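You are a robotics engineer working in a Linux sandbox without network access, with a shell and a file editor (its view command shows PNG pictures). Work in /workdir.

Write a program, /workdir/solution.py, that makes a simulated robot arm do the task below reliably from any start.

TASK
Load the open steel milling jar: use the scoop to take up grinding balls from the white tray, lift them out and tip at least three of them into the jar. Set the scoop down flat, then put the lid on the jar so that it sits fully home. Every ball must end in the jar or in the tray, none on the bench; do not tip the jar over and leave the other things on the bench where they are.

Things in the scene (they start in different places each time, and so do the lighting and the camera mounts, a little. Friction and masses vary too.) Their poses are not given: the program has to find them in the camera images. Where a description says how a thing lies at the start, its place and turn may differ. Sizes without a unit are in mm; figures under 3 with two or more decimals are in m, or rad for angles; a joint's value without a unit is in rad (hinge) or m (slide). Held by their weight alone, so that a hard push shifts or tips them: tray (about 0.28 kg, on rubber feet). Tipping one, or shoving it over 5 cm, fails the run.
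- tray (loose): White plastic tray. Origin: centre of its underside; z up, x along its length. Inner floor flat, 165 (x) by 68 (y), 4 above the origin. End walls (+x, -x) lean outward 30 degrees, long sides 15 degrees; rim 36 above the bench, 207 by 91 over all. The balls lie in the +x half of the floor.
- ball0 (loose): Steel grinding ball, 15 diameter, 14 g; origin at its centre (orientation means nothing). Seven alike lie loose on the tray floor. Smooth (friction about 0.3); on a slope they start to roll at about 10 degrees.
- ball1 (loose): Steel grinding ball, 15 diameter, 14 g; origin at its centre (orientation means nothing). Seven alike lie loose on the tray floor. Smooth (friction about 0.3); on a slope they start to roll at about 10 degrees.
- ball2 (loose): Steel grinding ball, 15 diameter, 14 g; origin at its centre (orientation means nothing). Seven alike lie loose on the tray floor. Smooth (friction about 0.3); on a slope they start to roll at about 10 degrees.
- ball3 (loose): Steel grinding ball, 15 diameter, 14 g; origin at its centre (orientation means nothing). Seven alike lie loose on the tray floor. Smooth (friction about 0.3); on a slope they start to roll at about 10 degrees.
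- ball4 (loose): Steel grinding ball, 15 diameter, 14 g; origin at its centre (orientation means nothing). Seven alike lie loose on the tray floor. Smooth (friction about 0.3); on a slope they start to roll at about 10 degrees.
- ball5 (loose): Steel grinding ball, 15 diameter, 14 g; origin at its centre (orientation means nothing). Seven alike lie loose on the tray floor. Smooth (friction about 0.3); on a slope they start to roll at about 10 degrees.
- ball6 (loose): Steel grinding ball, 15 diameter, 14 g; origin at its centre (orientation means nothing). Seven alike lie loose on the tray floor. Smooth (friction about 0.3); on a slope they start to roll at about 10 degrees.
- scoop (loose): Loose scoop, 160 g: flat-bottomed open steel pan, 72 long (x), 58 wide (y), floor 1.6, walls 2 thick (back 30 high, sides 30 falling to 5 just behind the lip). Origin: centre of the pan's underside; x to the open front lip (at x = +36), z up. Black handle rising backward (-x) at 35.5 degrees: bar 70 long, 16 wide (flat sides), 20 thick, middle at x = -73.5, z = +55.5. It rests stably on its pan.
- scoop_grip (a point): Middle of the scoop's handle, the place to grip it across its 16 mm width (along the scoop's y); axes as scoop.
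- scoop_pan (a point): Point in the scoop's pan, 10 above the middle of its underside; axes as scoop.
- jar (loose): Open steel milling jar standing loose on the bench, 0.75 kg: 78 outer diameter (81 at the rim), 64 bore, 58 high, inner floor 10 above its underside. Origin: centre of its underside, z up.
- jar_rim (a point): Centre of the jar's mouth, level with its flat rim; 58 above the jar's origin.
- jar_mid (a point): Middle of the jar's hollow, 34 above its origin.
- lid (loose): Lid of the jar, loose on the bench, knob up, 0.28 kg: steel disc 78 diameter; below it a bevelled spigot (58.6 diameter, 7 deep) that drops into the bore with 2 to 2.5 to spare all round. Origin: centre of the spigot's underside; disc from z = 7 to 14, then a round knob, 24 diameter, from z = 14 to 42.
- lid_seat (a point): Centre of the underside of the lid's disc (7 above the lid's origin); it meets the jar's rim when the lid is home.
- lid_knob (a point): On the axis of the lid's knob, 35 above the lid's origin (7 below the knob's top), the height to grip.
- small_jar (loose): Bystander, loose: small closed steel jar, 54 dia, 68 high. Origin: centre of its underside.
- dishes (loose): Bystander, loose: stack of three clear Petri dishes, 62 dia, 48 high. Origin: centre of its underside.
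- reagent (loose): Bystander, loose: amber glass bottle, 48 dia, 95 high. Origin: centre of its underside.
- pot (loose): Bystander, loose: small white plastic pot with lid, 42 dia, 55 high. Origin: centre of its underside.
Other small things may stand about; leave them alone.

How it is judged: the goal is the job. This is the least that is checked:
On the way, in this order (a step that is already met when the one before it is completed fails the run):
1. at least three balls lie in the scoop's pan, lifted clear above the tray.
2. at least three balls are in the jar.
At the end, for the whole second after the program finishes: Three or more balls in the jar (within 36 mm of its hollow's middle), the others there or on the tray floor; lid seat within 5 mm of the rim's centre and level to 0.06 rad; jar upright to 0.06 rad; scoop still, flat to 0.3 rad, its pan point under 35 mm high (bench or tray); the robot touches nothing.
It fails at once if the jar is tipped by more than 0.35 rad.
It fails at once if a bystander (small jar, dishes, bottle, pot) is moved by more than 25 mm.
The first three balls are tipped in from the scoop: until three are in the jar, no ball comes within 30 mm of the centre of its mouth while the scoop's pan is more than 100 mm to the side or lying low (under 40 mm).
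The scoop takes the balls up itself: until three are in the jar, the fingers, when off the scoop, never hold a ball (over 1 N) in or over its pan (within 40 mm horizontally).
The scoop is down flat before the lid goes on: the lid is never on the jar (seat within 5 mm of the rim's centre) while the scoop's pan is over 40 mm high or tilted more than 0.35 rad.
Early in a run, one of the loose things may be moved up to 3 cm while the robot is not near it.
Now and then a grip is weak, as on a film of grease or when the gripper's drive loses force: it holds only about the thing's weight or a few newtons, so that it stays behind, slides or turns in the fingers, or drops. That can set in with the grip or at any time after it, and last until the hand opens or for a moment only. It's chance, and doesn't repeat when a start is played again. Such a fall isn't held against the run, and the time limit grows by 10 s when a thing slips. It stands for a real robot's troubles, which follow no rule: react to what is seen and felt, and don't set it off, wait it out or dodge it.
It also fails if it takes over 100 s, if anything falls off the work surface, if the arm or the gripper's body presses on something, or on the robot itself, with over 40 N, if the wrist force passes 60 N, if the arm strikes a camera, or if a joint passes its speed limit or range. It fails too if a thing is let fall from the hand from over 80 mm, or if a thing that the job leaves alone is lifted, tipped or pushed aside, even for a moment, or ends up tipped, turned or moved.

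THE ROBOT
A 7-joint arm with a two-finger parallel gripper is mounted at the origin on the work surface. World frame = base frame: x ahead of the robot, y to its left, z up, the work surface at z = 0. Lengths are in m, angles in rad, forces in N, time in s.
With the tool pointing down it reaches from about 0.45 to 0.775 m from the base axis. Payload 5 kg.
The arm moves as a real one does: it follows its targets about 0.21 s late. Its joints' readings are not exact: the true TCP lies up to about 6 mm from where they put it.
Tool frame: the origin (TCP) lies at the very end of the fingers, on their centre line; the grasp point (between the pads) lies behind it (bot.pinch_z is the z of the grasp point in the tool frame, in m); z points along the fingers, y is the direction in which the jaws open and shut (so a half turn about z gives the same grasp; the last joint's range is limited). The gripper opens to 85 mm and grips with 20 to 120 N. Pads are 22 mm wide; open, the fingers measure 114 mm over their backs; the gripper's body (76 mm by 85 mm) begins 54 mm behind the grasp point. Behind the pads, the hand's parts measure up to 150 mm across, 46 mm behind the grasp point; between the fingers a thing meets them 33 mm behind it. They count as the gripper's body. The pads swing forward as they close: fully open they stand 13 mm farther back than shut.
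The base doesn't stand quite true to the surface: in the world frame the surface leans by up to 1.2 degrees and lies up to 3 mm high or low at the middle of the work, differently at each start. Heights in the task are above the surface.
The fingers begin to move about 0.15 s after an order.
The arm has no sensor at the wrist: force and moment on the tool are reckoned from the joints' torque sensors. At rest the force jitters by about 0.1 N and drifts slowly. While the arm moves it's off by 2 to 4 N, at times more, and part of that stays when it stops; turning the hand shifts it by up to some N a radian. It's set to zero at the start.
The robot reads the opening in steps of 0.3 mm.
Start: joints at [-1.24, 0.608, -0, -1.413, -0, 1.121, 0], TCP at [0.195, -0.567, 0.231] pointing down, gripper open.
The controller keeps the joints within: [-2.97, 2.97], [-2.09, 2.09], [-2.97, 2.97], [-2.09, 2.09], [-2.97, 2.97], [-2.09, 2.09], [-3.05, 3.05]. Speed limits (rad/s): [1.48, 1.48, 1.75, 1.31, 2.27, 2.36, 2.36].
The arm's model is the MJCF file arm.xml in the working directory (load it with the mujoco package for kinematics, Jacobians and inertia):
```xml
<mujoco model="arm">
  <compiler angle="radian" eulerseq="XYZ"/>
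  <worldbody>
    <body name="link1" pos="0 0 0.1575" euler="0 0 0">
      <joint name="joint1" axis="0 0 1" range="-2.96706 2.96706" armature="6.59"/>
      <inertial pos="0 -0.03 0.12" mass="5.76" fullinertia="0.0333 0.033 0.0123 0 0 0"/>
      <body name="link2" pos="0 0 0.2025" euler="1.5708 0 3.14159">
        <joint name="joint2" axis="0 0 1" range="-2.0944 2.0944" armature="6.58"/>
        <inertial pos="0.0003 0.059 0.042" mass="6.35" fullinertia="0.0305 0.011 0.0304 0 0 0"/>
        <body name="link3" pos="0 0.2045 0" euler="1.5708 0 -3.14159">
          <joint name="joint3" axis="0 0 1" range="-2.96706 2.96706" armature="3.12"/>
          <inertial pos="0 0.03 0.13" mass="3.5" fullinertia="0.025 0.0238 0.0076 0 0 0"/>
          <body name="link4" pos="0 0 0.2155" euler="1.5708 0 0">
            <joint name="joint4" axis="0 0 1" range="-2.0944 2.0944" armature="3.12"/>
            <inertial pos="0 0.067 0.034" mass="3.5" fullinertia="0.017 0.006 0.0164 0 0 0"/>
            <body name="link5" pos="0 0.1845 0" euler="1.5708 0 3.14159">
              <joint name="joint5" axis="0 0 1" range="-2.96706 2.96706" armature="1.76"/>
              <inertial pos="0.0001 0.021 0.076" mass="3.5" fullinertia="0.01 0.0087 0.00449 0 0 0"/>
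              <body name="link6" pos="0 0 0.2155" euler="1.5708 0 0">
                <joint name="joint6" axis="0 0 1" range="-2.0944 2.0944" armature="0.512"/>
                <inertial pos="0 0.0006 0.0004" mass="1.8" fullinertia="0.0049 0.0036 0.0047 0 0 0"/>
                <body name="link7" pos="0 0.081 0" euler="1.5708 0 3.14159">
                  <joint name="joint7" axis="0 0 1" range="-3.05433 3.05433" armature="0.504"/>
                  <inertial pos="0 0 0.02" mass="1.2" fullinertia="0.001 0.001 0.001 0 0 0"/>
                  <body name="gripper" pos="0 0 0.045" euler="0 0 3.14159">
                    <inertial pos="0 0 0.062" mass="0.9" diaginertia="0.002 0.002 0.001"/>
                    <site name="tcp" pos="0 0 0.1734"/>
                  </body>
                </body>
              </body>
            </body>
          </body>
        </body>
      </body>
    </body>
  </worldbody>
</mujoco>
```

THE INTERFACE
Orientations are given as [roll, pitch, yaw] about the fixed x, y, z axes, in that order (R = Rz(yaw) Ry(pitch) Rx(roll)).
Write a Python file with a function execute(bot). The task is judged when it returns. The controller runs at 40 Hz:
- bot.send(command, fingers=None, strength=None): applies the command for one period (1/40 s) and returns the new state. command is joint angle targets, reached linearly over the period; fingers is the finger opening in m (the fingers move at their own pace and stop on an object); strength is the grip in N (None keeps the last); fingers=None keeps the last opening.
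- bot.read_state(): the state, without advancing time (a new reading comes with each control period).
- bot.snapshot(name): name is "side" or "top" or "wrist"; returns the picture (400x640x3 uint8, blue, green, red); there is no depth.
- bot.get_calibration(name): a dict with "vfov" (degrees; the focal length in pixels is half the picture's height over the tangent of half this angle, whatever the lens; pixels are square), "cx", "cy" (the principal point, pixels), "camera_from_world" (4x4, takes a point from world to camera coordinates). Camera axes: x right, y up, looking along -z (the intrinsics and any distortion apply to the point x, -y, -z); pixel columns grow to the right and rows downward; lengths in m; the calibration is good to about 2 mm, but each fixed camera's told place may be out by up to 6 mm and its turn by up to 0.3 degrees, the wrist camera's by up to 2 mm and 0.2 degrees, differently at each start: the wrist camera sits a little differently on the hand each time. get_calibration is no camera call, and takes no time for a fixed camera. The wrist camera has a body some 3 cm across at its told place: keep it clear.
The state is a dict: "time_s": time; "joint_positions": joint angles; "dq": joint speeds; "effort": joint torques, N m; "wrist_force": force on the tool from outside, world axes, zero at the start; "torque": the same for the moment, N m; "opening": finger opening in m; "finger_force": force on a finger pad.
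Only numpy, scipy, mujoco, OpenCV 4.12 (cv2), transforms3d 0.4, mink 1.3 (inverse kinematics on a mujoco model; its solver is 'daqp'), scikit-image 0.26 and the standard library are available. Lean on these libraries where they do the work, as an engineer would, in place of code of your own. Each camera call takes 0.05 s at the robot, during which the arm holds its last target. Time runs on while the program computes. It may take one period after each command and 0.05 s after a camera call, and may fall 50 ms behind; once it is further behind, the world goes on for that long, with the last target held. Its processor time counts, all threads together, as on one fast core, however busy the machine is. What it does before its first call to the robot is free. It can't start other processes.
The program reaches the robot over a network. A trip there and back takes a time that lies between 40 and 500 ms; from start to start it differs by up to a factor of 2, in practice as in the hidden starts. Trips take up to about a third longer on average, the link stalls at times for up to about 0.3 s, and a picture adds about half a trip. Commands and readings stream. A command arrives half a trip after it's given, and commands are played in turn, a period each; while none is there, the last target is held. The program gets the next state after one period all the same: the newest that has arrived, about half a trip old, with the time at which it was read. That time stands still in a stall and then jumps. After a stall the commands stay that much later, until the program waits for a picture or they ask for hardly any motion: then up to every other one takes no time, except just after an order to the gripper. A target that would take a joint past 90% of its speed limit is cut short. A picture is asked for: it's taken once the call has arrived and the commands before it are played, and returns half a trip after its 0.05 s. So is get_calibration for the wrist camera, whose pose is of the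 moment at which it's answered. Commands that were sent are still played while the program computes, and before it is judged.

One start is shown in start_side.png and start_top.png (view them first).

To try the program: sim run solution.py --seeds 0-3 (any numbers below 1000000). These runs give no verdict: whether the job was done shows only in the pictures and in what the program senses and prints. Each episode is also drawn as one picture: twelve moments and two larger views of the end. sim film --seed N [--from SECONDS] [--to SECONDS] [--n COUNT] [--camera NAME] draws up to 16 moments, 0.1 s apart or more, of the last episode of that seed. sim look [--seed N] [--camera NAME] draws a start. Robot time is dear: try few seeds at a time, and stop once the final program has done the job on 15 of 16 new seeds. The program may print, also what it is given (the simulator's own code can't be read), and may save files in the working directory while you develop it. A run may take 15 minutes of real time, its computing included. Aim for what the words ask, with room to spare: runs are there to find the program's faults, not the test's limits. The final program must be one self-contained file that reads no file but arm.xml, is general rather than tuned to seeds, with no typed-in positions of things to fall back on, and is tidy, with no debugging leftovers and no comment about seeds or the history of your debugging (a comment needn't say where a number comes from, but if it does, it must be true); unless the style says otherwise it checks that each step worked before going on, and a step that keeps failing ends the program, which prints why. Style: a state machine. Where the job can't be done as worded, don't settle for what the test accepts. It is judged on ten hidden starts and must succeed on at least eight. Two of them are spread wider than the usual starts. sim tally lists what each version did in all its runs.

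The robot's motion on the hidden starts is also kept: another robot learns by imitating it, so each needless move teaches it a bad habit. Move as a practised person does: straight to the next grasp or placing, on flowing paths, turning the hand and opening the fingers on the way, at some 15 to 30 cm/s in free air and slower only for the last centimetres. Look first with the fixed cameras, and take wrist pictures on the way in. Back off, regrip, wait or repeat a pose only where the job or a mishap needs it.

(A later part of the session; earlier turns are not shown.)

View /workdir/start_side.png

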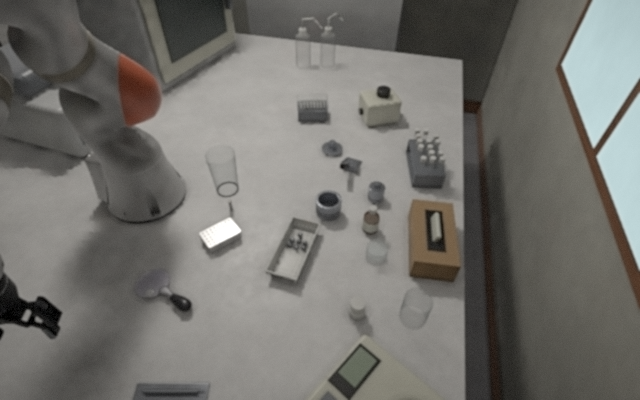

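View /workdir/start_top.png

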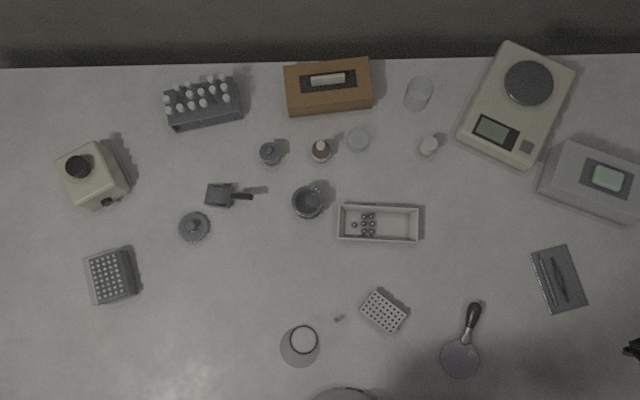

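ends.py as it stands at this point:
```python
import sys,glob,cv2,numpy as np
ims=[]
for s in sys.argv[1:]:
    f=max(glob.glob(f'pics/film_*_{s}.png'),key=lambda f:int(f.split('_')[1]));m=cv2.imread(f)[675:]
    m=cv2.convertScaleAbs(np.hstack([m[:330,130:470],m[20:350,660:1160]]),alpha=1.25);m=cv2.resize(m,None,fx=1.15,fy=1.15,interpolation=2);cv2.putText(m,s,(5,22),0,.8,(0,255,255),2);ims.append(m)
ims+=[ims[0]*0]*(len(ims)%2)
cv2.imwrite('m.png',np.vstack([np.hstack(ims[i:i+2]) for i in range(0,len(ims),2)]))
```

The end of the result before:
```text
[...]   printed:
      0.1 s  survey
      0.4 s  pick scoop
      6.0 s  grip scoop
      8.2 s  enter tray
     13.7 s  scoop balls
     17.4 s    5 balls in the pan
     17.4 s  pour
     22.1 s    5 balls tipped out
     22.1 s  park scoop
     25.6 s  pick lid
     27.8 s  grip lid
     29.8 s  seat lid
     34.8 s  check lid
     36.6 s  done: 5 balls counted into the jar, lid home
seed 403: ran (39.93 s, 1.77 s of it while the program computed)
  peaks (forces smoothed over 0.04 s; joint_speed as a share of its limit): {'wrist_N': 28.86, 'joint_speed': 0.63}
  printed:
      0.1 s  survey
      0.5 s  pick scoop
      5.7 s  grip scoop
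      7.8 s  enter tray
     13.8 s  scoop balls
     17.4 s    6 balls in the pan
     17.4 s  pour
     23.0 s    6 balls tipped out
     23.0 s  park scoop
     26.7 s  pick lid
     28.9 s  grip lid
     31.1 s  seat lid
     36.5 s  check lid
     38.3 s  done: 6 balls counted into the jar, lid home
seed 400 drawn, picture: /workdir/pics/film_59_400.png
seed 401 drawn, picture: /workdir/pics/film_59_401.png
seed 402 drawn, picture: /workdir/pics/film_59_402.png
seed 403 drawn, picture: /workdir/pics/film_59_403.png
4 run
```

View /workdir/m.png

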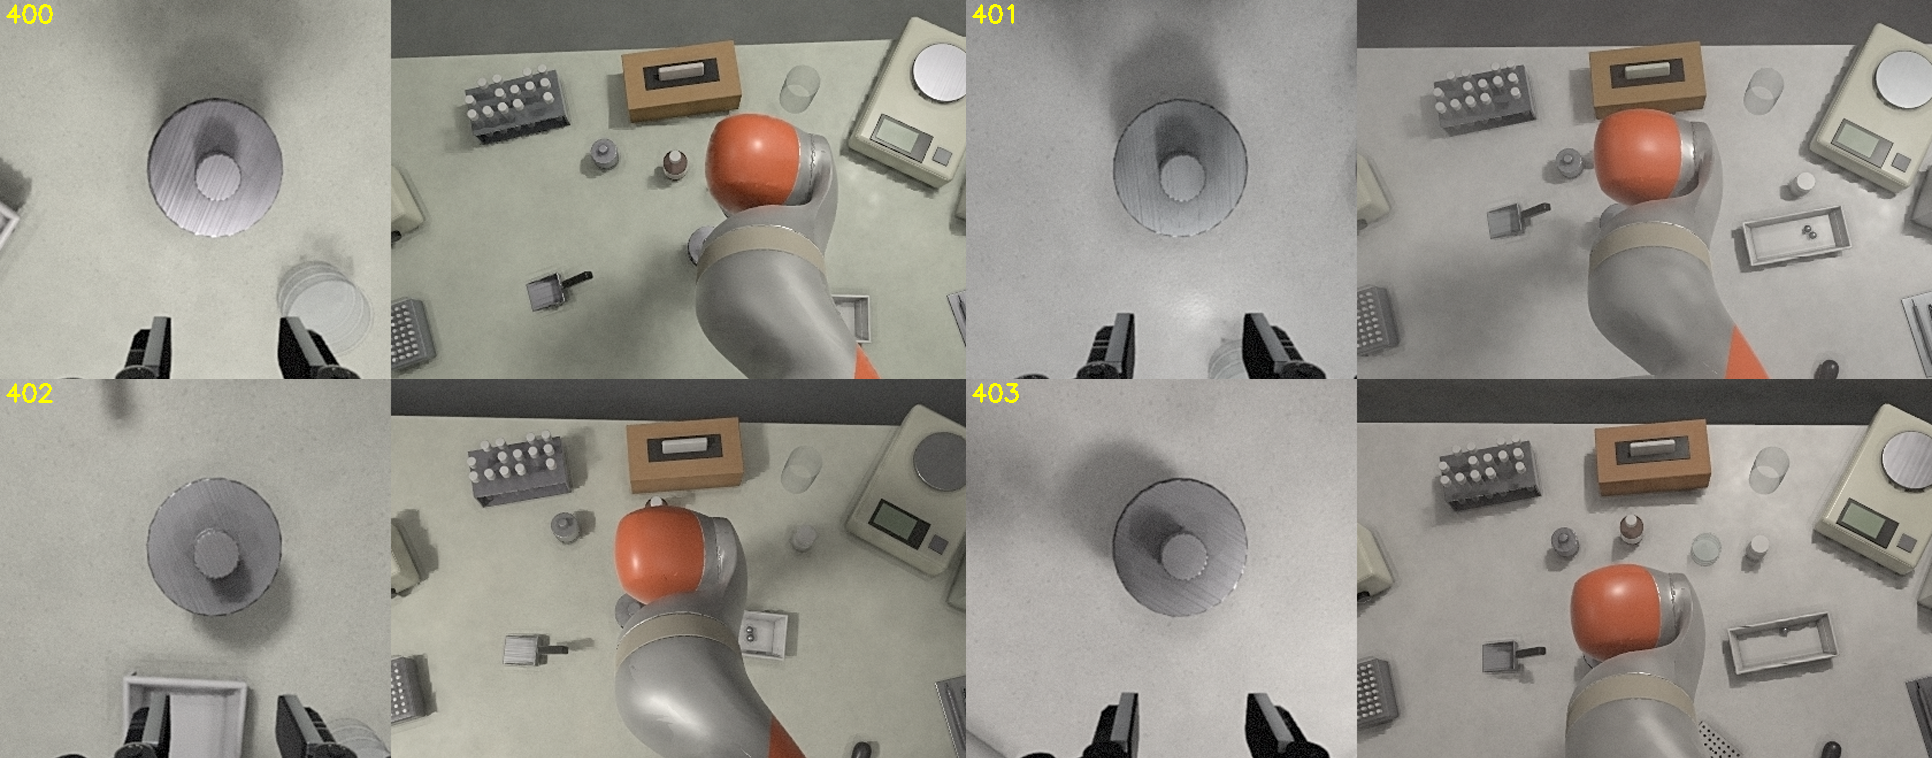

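```bash
cd /workdir && sim run solution.py --seeds 404-407 | tee o404.txt; python ends.py 404 405 406 407
```

View /workdir/m.png

```text
seed 404: ran (39.63 s, 1.62 s of it while the program computed)
  peaks (forces smoothed over 0.04 s; joint_speed as a share of its limit): {'wrist_N': 11.28, 'joint_speed': 0.44}
  printed:
      0.1 s  survey
      0.3 s  pick scoop
      5.3 s  grip scoop
      7.4 s  enter tray
     14.1 s  scoop balls
     17.8 s    6 balls in the pan
     17.8 s  pour
     23.6 s    6 balls tipped out
     23.6 s  park scoop
     26.8 s  pick lid
     28.9 s  grip lid
     30.8 s  seat lid
     36.4 s  check lid
     38.2 s  done: 6 balls counted into the jar, lid home
seed 405: ran (41.58 s, 1.54 s of it while the program computed)
  peaks (forces smoothed over 0.04 s; joint_speed as a share of its limit): {'wrist_N': 8.9, 'joint_speed': 0.61}
  printed:
      0.1 s  survey
      0.4 s  pick scoop
      5.1 s  grip scoop
      7.2 s  enter tray
     12.7 s  scoop balls
     16.3 s    5 balls in the pan
     16.3 s  pour
     21.2 s    5 balls tipped out
     21.2 s  park scoop
     24.5 s  pick lid
     26.6 s  grip lid
     28.6 s  seat lid
     29.4 s    it has slipped out of the fingers
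     29.4 s  find lid
     30.6 s  grip lid
     32.7 s  seat lid
     38.1 s  check lid
     40.0 s  done: 5 balls counted into the jar, lid home
seed 406: ran (43.65 s, 1.7 s of it while the program computed)
  peaks (forces smoothed over 0.04 s; joint_speed as a share of its limit): {'wrist_N': 26.7, 'joint_speed': 0.53}
  printed:
      0.1 s  survey
      0.5 s  pick scoop
      5.6 s  grip scoop
      7.7 s  enter tray
     14.1 s  scoop balls
     17.9 s    6 balls in the pan
     17.9 s  pour
     22.6 s    6 balls tipped out
     22.6 s  park scoop
     26.7 s  pick lid
     28.8 s  grip lid
     30.8 s  seat lid
     31.6 s    it has slipped out of the fingers
     31.6 s  find lid
     32.9 s  grip lid
     35.0 s  seat lid
     40.2 s  check lid
     42.1 s  done: 6 balls counted into the jar, lid home
seed 407: ran (41.41 s, 1.68 s of it while the program computed)
  peaks (forces smoothed over 0.04 s; joint_speed as a share of its limit): {'wrist_N': 30.09, 'joint_speed': 0.52}
  printed:
      0.1 s  survey
      0.6 s  pick scoop
      5.8 s  grip scoop
      7.9 s  enter tray
     13.9 s  scoop balls
     17.7 s    5 balls in the pan
     17.7 s  pour
     23.6 s    5 balls tipped out
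     23.6 s  park scoop
     27.6 s  pick lid
     30.0 s  grip lid
     32.1 s  seat lid
     37.9 s  check lid
     39.9 s  done: 5 balls counted into the jar, lid home
seed 404 drawn, picture: /workdir/pics/film_63_404.png
seed 405 drawn, picture: /workdir/pics/film_63_405.png
seed 406 drawn, picture: /workdir/pics/film_63_406.png
seed 407 drawn, picture: /workdir/pics/film_63_407.png
4 run
```

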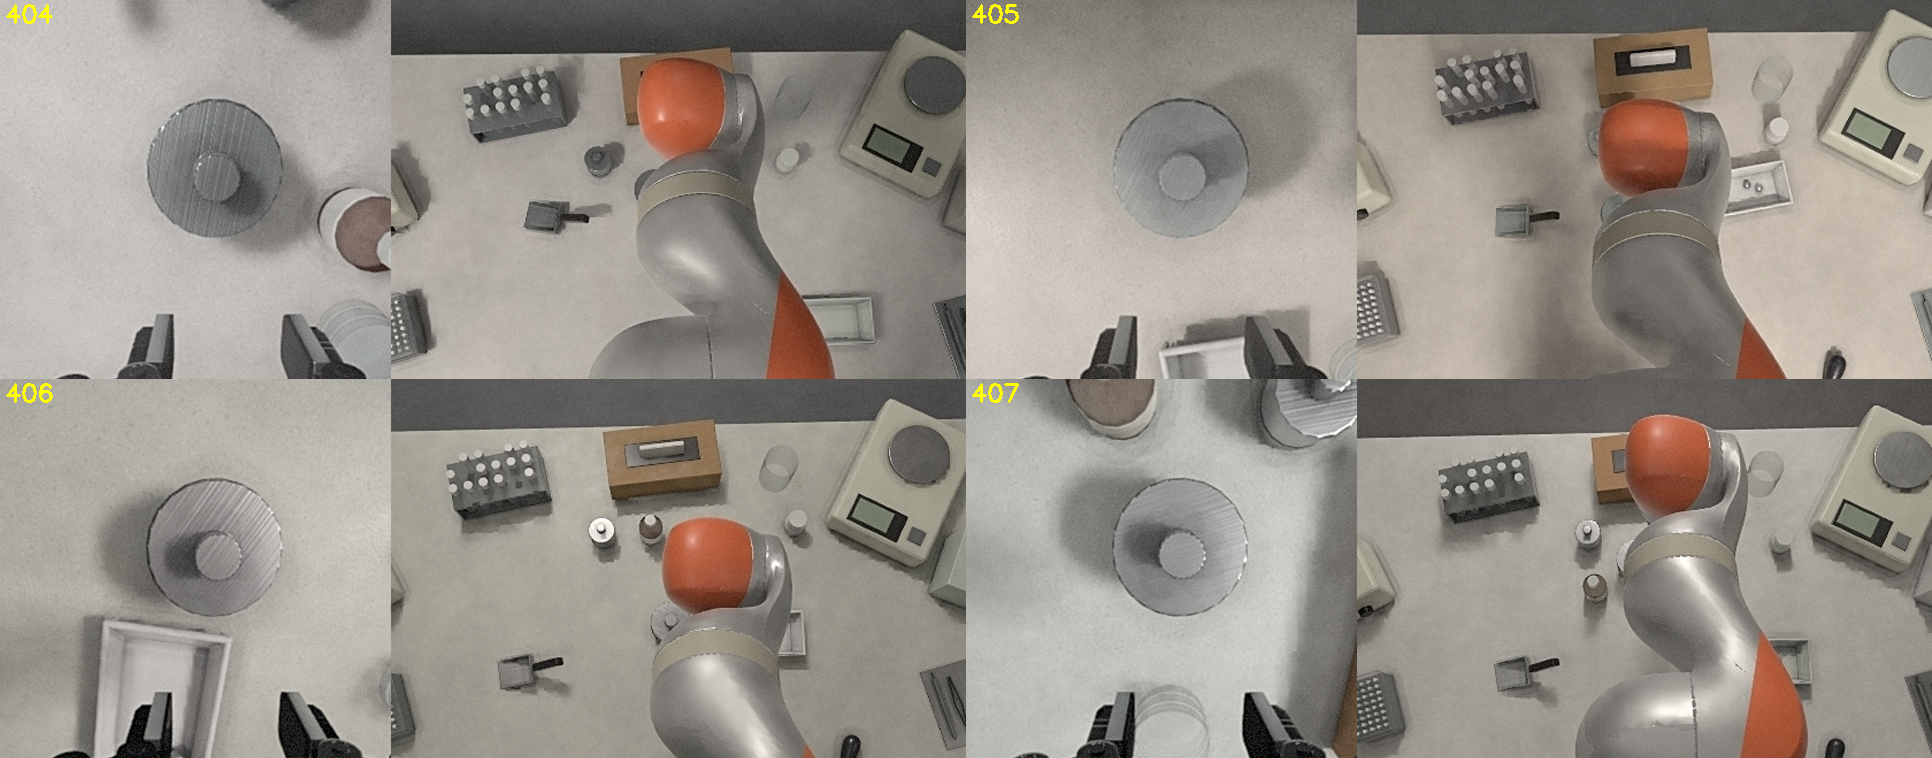

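```bash
cd /workdir && sim run solution.py --seeds 408-411 | tee o408.txt; python ends.py 408 409 410 411
```

View /workdir/m.png

```text
seed 408: ran (40.43 s, 2.08 s of it while the program computed)
  peaks (forces smoothed over 0.04 s; joint_speed as a share of its limit): {'wrist_N': 9.62, 'joint_speed': 0.59}
  printed:
      0.2 s  survey
      0.5 s  pick scoop
      5.7 s  grip scoop
      7.9 s  enter tray
     14.4 s  scoop balls
     18.1 s    5 balls in the pan
     18.1 s  pour
     23.8 s    5 balls tipped out
     23.8 s  park scoop
     27.6 s  pick lid
     29.6 s  grip lid
     31.6 s  seat lid
     36.9 s  check lid
     38.9 s  done: 5 balls counted into the jar, lid home
seed 409: ran (41.29 s, 1.82 s of it while the program computed)
  peaks (forces smoothed over 0.04 s; joint_speed as a share of its limit): {'wrist_N': 25.94, 'joint_speed': 0.52}
  printed:
      0.1 s  survey
      0.4 s  pick scoop
      5.5 s  grip scoop
      7.5 s  enter tray
     11.7 s    something moved in the fingers
     11.7 s  check scoop
     12.1 s  enter tray
     15.2 s  scoop balls
     18.9 s    5 balls in the pan
     18.9 s  pour
     24.2 s    5 balls tipped out
     24.2 s  park scoop
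     28.8 s  pick lid
     30.8 s  grip lid
     32.7 s  seat lid
     37.9 s  check lid
     39.8 s  done: 5 balls counted into the jar, lid home
seed 410: ran (38.63 s, 1.62 s of it while the program computed)
  peaks (forces smoothed over 0.04 s; joint_speed as a share of its limit): {'wrist_N': 23.48, 'joint_speed': 0.54}
  printed:
      0.1 s  survey
      0.4 s  pick scoop
      5.6 s  grip scoop
      7.7 s  enter tray
     13.3 s  scoop balls
     17.0 s    5 balls in the pan
     17.0 s  pour
     21.8 s    5 balls tipped out
     21.8 s  park scoop
     25.7 s  pick lid
     27.9 s  grip lid
     29.8 s  seat lid
     35.2 s  check lid
     37.1 s  done: 5 balls counted into the jar, lid home
seed 411: ran (39.53 s, 1.63 s of it while the program computed)
  peaks (forces smoothed over 0.04 s; joint_speed as a share of its limit): {'wrist_N': 26.16, 'joint_speed': 0.47}
  printed:
      0.2 s  survey
      0.5 s  pick scoop
      5.4 s  grip scoop
      7.5 s  enter tray
     13.2 s  scoop balls
     16.9 s    4 balls in the pan
     16.9 s  pour
     22.3 s    4 balls tipped out
     22.3 s  park scoop
     26.3 s  pick lid
     28.3 s  grip lid
     30.2 s  seat lid
     36.1 s  check lid
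     38.0 s  done: 4 balls counted into the jar, lid home
seed 408 drawn, picture: /workdir/pics/film_67_408.png
seed 409 drawn, picture: /workdir/pics/film_67_409.png
seed 410 drawn, picture: /workdir/pics/film_67_410.png
seed 411 drawn, picture: /workdir/pics/film_67_411.png
4 run
```

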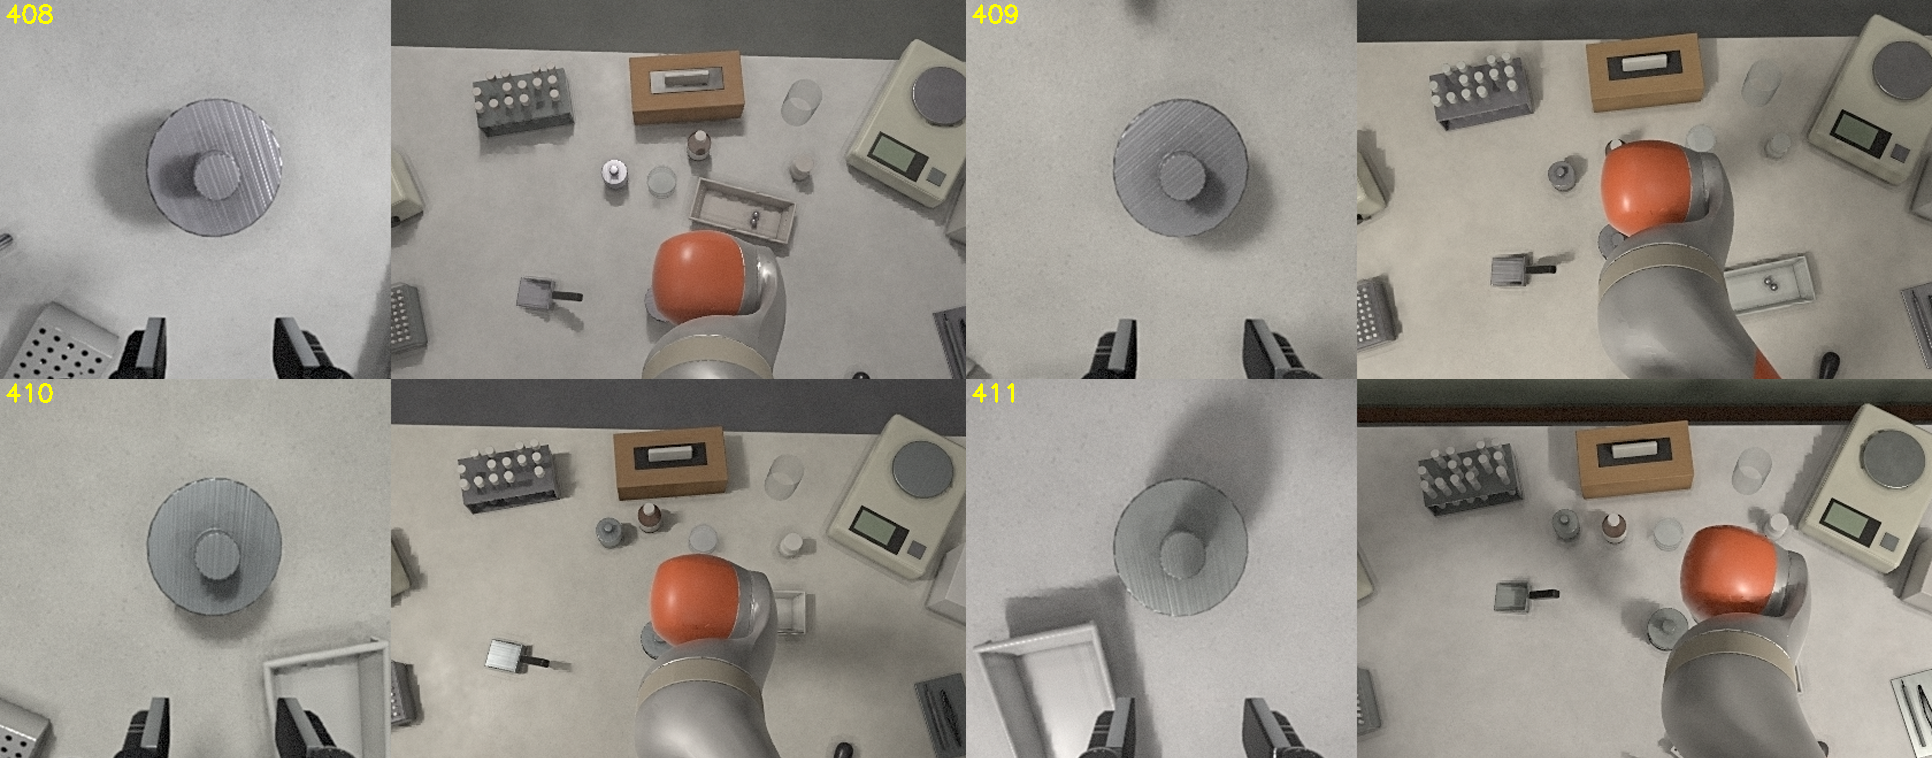

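```bash
cd /workdir && sim run solution.py --seeds 412-415 | tee o412.txt; python ends.py 412 413 414 415
```

View /workdir/m.png

```text
seed 412: ran (37.6 s, 1.7 s of it while the program computed)
  peaks (forces smoothed over 0.04 s; joint_speed as a share of its limit): {'wrist_N': 8.64, 'joint_speed': 0.4}
  printed:
      0.1 s  survey
      0.3 s  pick scoop
      5.4 s  grip scoop
      7.3 s  enter tray
     12.9 s  scoop balls
     16.6 s    5 balls in the pan
     16.6 s  pour
     21.7 s    5 balls tipped out
     21.7 s  park scoop
     25.4 s  pick lid
     27.1 s  grip lid
     29.0 s  seat lid
     34.5 s  check lid
     36.1 s  done: 5 balls counted into the jar, lid home
seed 413: ran (39.23 s, 1.82 s of it while the program computed)
  peaks (forces smoothed over 0.04 s; joint_speed as a share of its limit): {'wrist_N': 26.57, 'joint_speed': 0.61}
  printed:
      0.1 s  survey
      0.5 s  pick scoop
      5.6 s  grip scoop
      7.9 s  enter tray
     13.8 s  scoop balls
     17.5 s    6 balls in the pan
     17.5 s  pour
     22.7 s    6 balls tipped out
     22.7 s  park scoop
     26.5 s  pick lid
     28.4 s  grip lid
     30.3 s  seat lid
     35.7 s  check lid
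     37.6 s  done: 6 balls counted into the jar, lid home
seed 414: ran (48.57 s, 2.27 s of it while the program computed)
  peaks (forces smoothed over 0.04 s; joint_speed as a share of its limit): {'wrist_N': 25.07, 'joint_speed': 0.47}
  printed:
      0.1 s  survey
      0.4 s  pick scoop
      5.7 s  grip scoop
      7.8 s  enter tray
     13.9 s  scoop balls
     17.6 s    5 balls in the pan
     17.6 s  pour
     22.5 s    5 balls tipped out
     22.5 s  park scoop
     26.5 s  pick lid
     28.8 s  grip lid
     30.8 s  seat lid
     31.7 s    it has slipped out of the fingers
     31.7 s  find lid
     32.8 s  grip lid
     34.9 s  seat lid
     35.8 s    it has slipped out of the fingers
     35.8 s  find lid
     37.0 s  grip lid
     39.2 s  seat lid
     45.2 s  check lid
     47.1 s  done: 5 balls counted into the jar, lid home
seed 415: ran (39.39 s, 2.14 s of it while the program computed)
  peaks (forces smoothed over 0.04 s; joint_speed as a share of its limit): {'wrist_N': 13.51, 'joint_speed': 0.52}
  printed:
      0.1 s  survey
      0.4 s  pick scoop
      6.0 s  grip scoop
      8.0 s  enter tray
     13.6 s  scoop balls
     17.2 s    5 balls in the pan
     17.2 s  pour
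     22.0 s    5 balls tipped out
     22.0 s  park scoop
     25.6 s  pick lid
     28.1 s  grip lid
     30.1 s  seat lid
     36.0 s  check lid
     37.9 s  done: 5 balls counted into the jar, lid home
seed 412 drawn, picture: /workdir/pics/film_71_412.png
seed 413 drawn, picture: /workdir/pics/film_71_413.png
seed 414 drawn, picture: /workdir/pics/film_71_414.png
seed 415 drawn, picture: /workdir/pics/film_71_415.png
4 run
```

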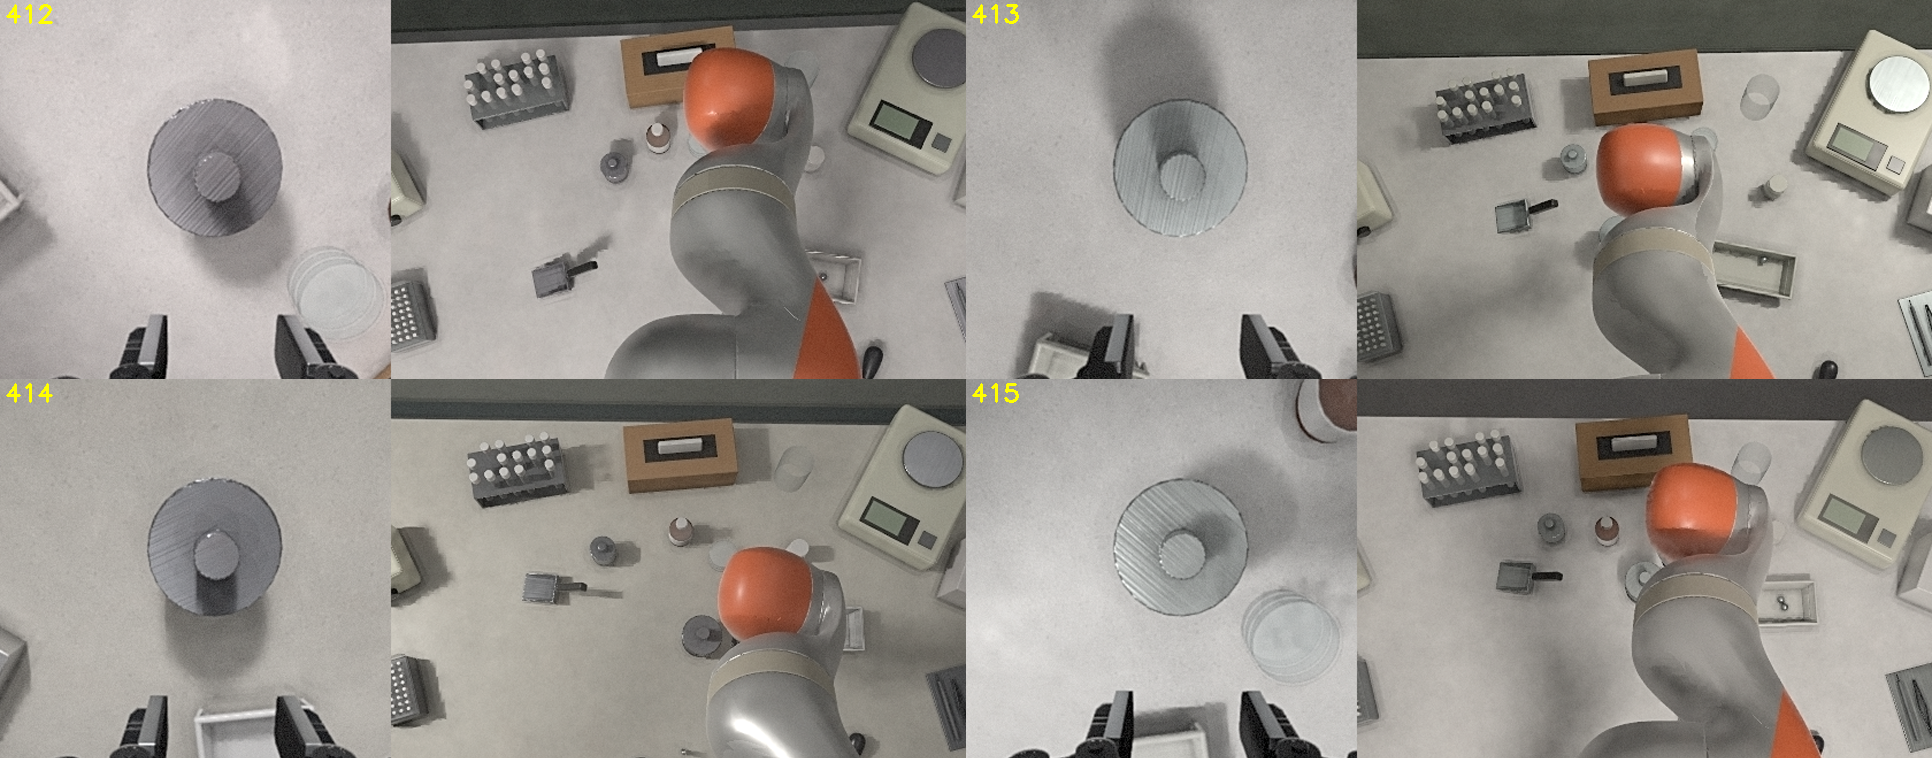

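```bash
cd /workdir && cat > count.py <<'E'
import subprocess,cv2,numpy as np
T={400:(25.8,35.2),401:(26.4,35.3),402:(25.6,34.8),403:(26.7,36.5),404:(26.8,36.4),405:(24.5,38.1),406:(26.7,40.2),407:(27.6,37.9),408:(27.6,36.9),409:(28.8,37.9),410:(25.7,35.2),411:(26.3,36.1),412:(25.4,34.5),413:(26.5,35.7),414:(26.5,45.2),415:(25.6,36.0)}
def film(s,t,c):
    o=subprocess.run(f'sim film --seed {s} --from {t} --to {t+.1} --n 1 --camera {c}',shell=True,capture_output=True,text=True).stdout
    return cv2.imread(o.split()[-1])
ims=[]
for s,(a,b) in T.items():
    t,w=film(s,a,'top'),film(s,b-3.1,'wrist');ims.append((s,t,w))
import pickle;pickle.dump(ims,open('count.pkl','wb'));print(t.shape,w.shape)
E
python count.py; sim film --seed 414 --from 30.4 --to 31.9 --n 12 --camera wrist
```

```text
(450, 1200, 3) (450, 1200, 3)
picture: /workdir/pics/part_45_414.png
```

```bash
cd /workdir && python - <<'E'
import pickle,cv2,numpy as np
R=[]
for s,t,w in pickle.load(open('count.pkl','rb')):
    t=cv2.resize(t[150:340,290:500],(265,240),interpolation=2);w=cv2.resize(cv2.convertScaleAbs(w[85:225,245:370],alpha=1.9),(214,240),interpolation=2)
    m=np.hstack([w,cv2.convertScaleAbs(t,alpha=1.3)]);cv2.putText(m,str(s),(3,20),0,.7,(0,0,255),2);R.append(m)
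cv2.imwrite('m.png',np.vstack([np.hstack(R[i:i+4]) for i in range(0,16,4)]))
E
```

View /workdir/m.png

View /workdir/pics/part_45_414.png

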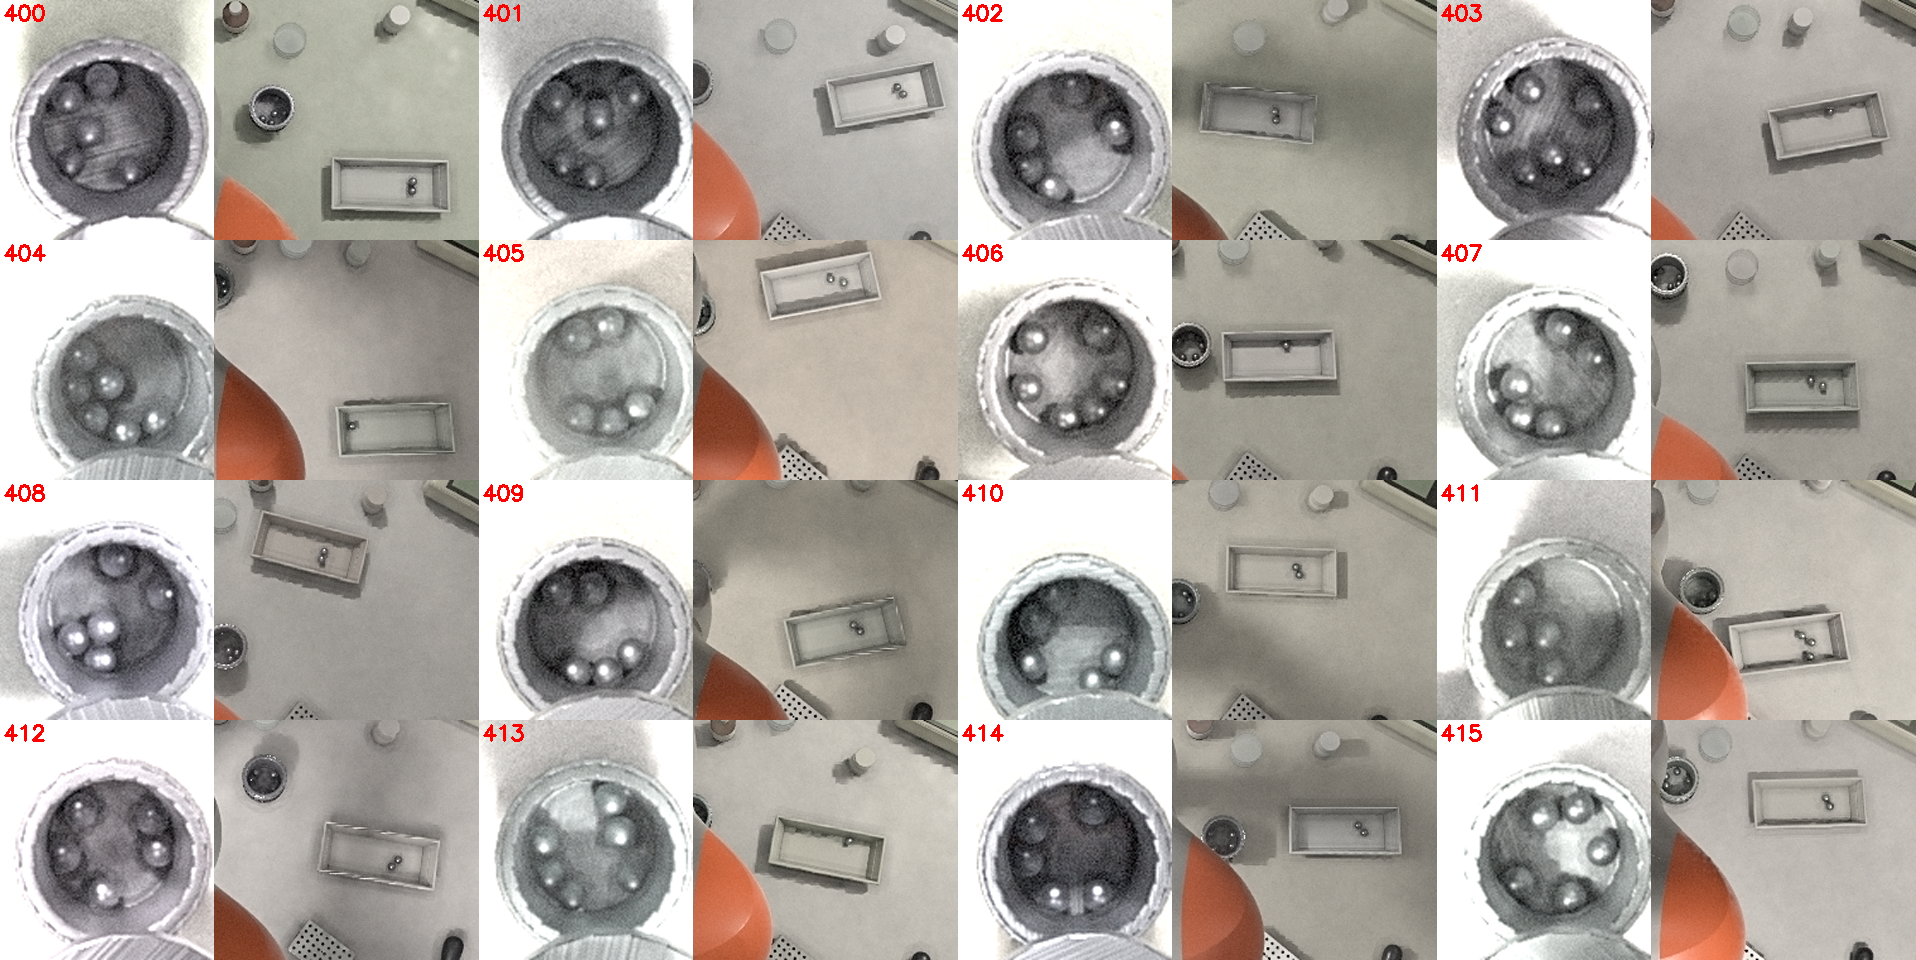

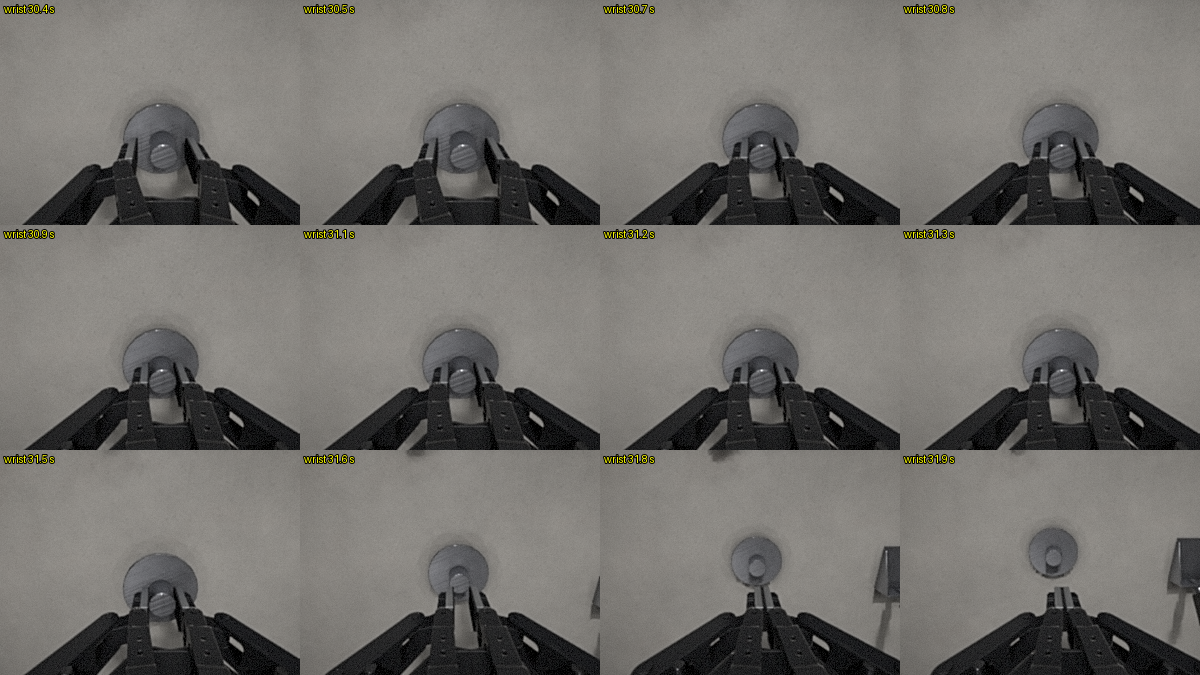

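```bash
cd /workdir && md5sum solution.py; wc -l solution.py; grep -n -i "seed\|DBG\|debug\|open(\|pickle\|fmt(" solution.py; grep -n "print(" solution.py; python - <<'E'
import ast,re
s=open('solution.py').read();t=ast.parse(s)
names={n.name for n in ast.walk(t) if isinstance(n,(ast.FunctionDef,ast.ClassDef))}|{x.id for n in t.body if isinstance(n,ast.Assign) for tt in n.targets for x in ast.walk(tt) if isinstance(x,ast.Name)}|{a.asname or a.name for n in t.body if isinstance(n,(ast.Import,ast.ImportFrom)) for a in n.names}
print('unused:',[n for n in names if len(re.findall(r'\b'+n+r'\b',s))<2])
E
sim tally
```

```text
dd40d9af150298b2e38422863089b4f8  solution.py
1414 solution.py
797:    def jar_is_open(self, view):
1243:        if quality < 0.45 or self.jar_is_open(view):
1305:            if self.jar_is_open(view):
748:        print(f"{self.arm.state['time_s']:5.1f} s  {text}")
1414:        print(f"Stopped: {reason}.")
unused: ['execute']
versions 1-11: 23 runs
version 12, dev_a.py: 1 runs, on seeds 13; peak wrist force 10 N, highest fall 36 mm, largest shift of a thing to be left alone 0 mm
version 13, dev.py: 10 runs, on seeds 12,15-18,101,203,300; peak wrist force 53 N, highest fall 55 mm, largest shift of a thing to be left alone 0 mm
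version 14, dev.py: 4 runs, on seeds 15-16,19-20; peak wrist force 32 N, highest fall 44 mm, largest shift of a thing to be left alone 0 mm
version 15, dev_a.py: 1 runs, on seeds 21; peak wrist force 13 N, highest fall 32 mm, largest shift of a thing to be left alone 0 mm
version 16, dev_b.py: 1 runs, on seeds 22; peak wrist force 28 N, highest fall 36 mm, largest shift of a thing to be left alone 0 mm
version 17, dev_a.py: 1 runs, on seeds 23; peak wrist force 26 N, highest fall 40 mm, largest shift of a thing to be left alone 0 mm
version 18, dev_a.py: 1 runs, on seeds 24; peak wrist force 7 N, highest fall 44 mm, largest shift of a thing to be left alone 0 mm
version 19, solution.py: 4 runs, on seeds 100-103; peak wrist force 38 N, highest fall 39 mm, largest shift of a thing to be left alone 0 mm
version 20, solution.py: 4 runs, on seeds 200-203; peak wrist force 32 N, highest fall 43 mm, largest shift of a thing to be left alone 0 mm
version 21, dev_a.py: 1 runs, on seeds 25; peak wrist force 21 N, highest fall 39 mm, largest shift of a thing to be left alone 0 mm
version 22, solution.py: 4 runs, on seeds 300-303; peak wrist force 28 N, highest fall 36 mm, largest shift of a thing to be left alone 0 mm
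version 23, solution.py as it stands: 16 runs, on seeds 400-415; peak wrist force 30 N, highest fall 44 mm, largest shift of a thing to be left alone 0 mm
```

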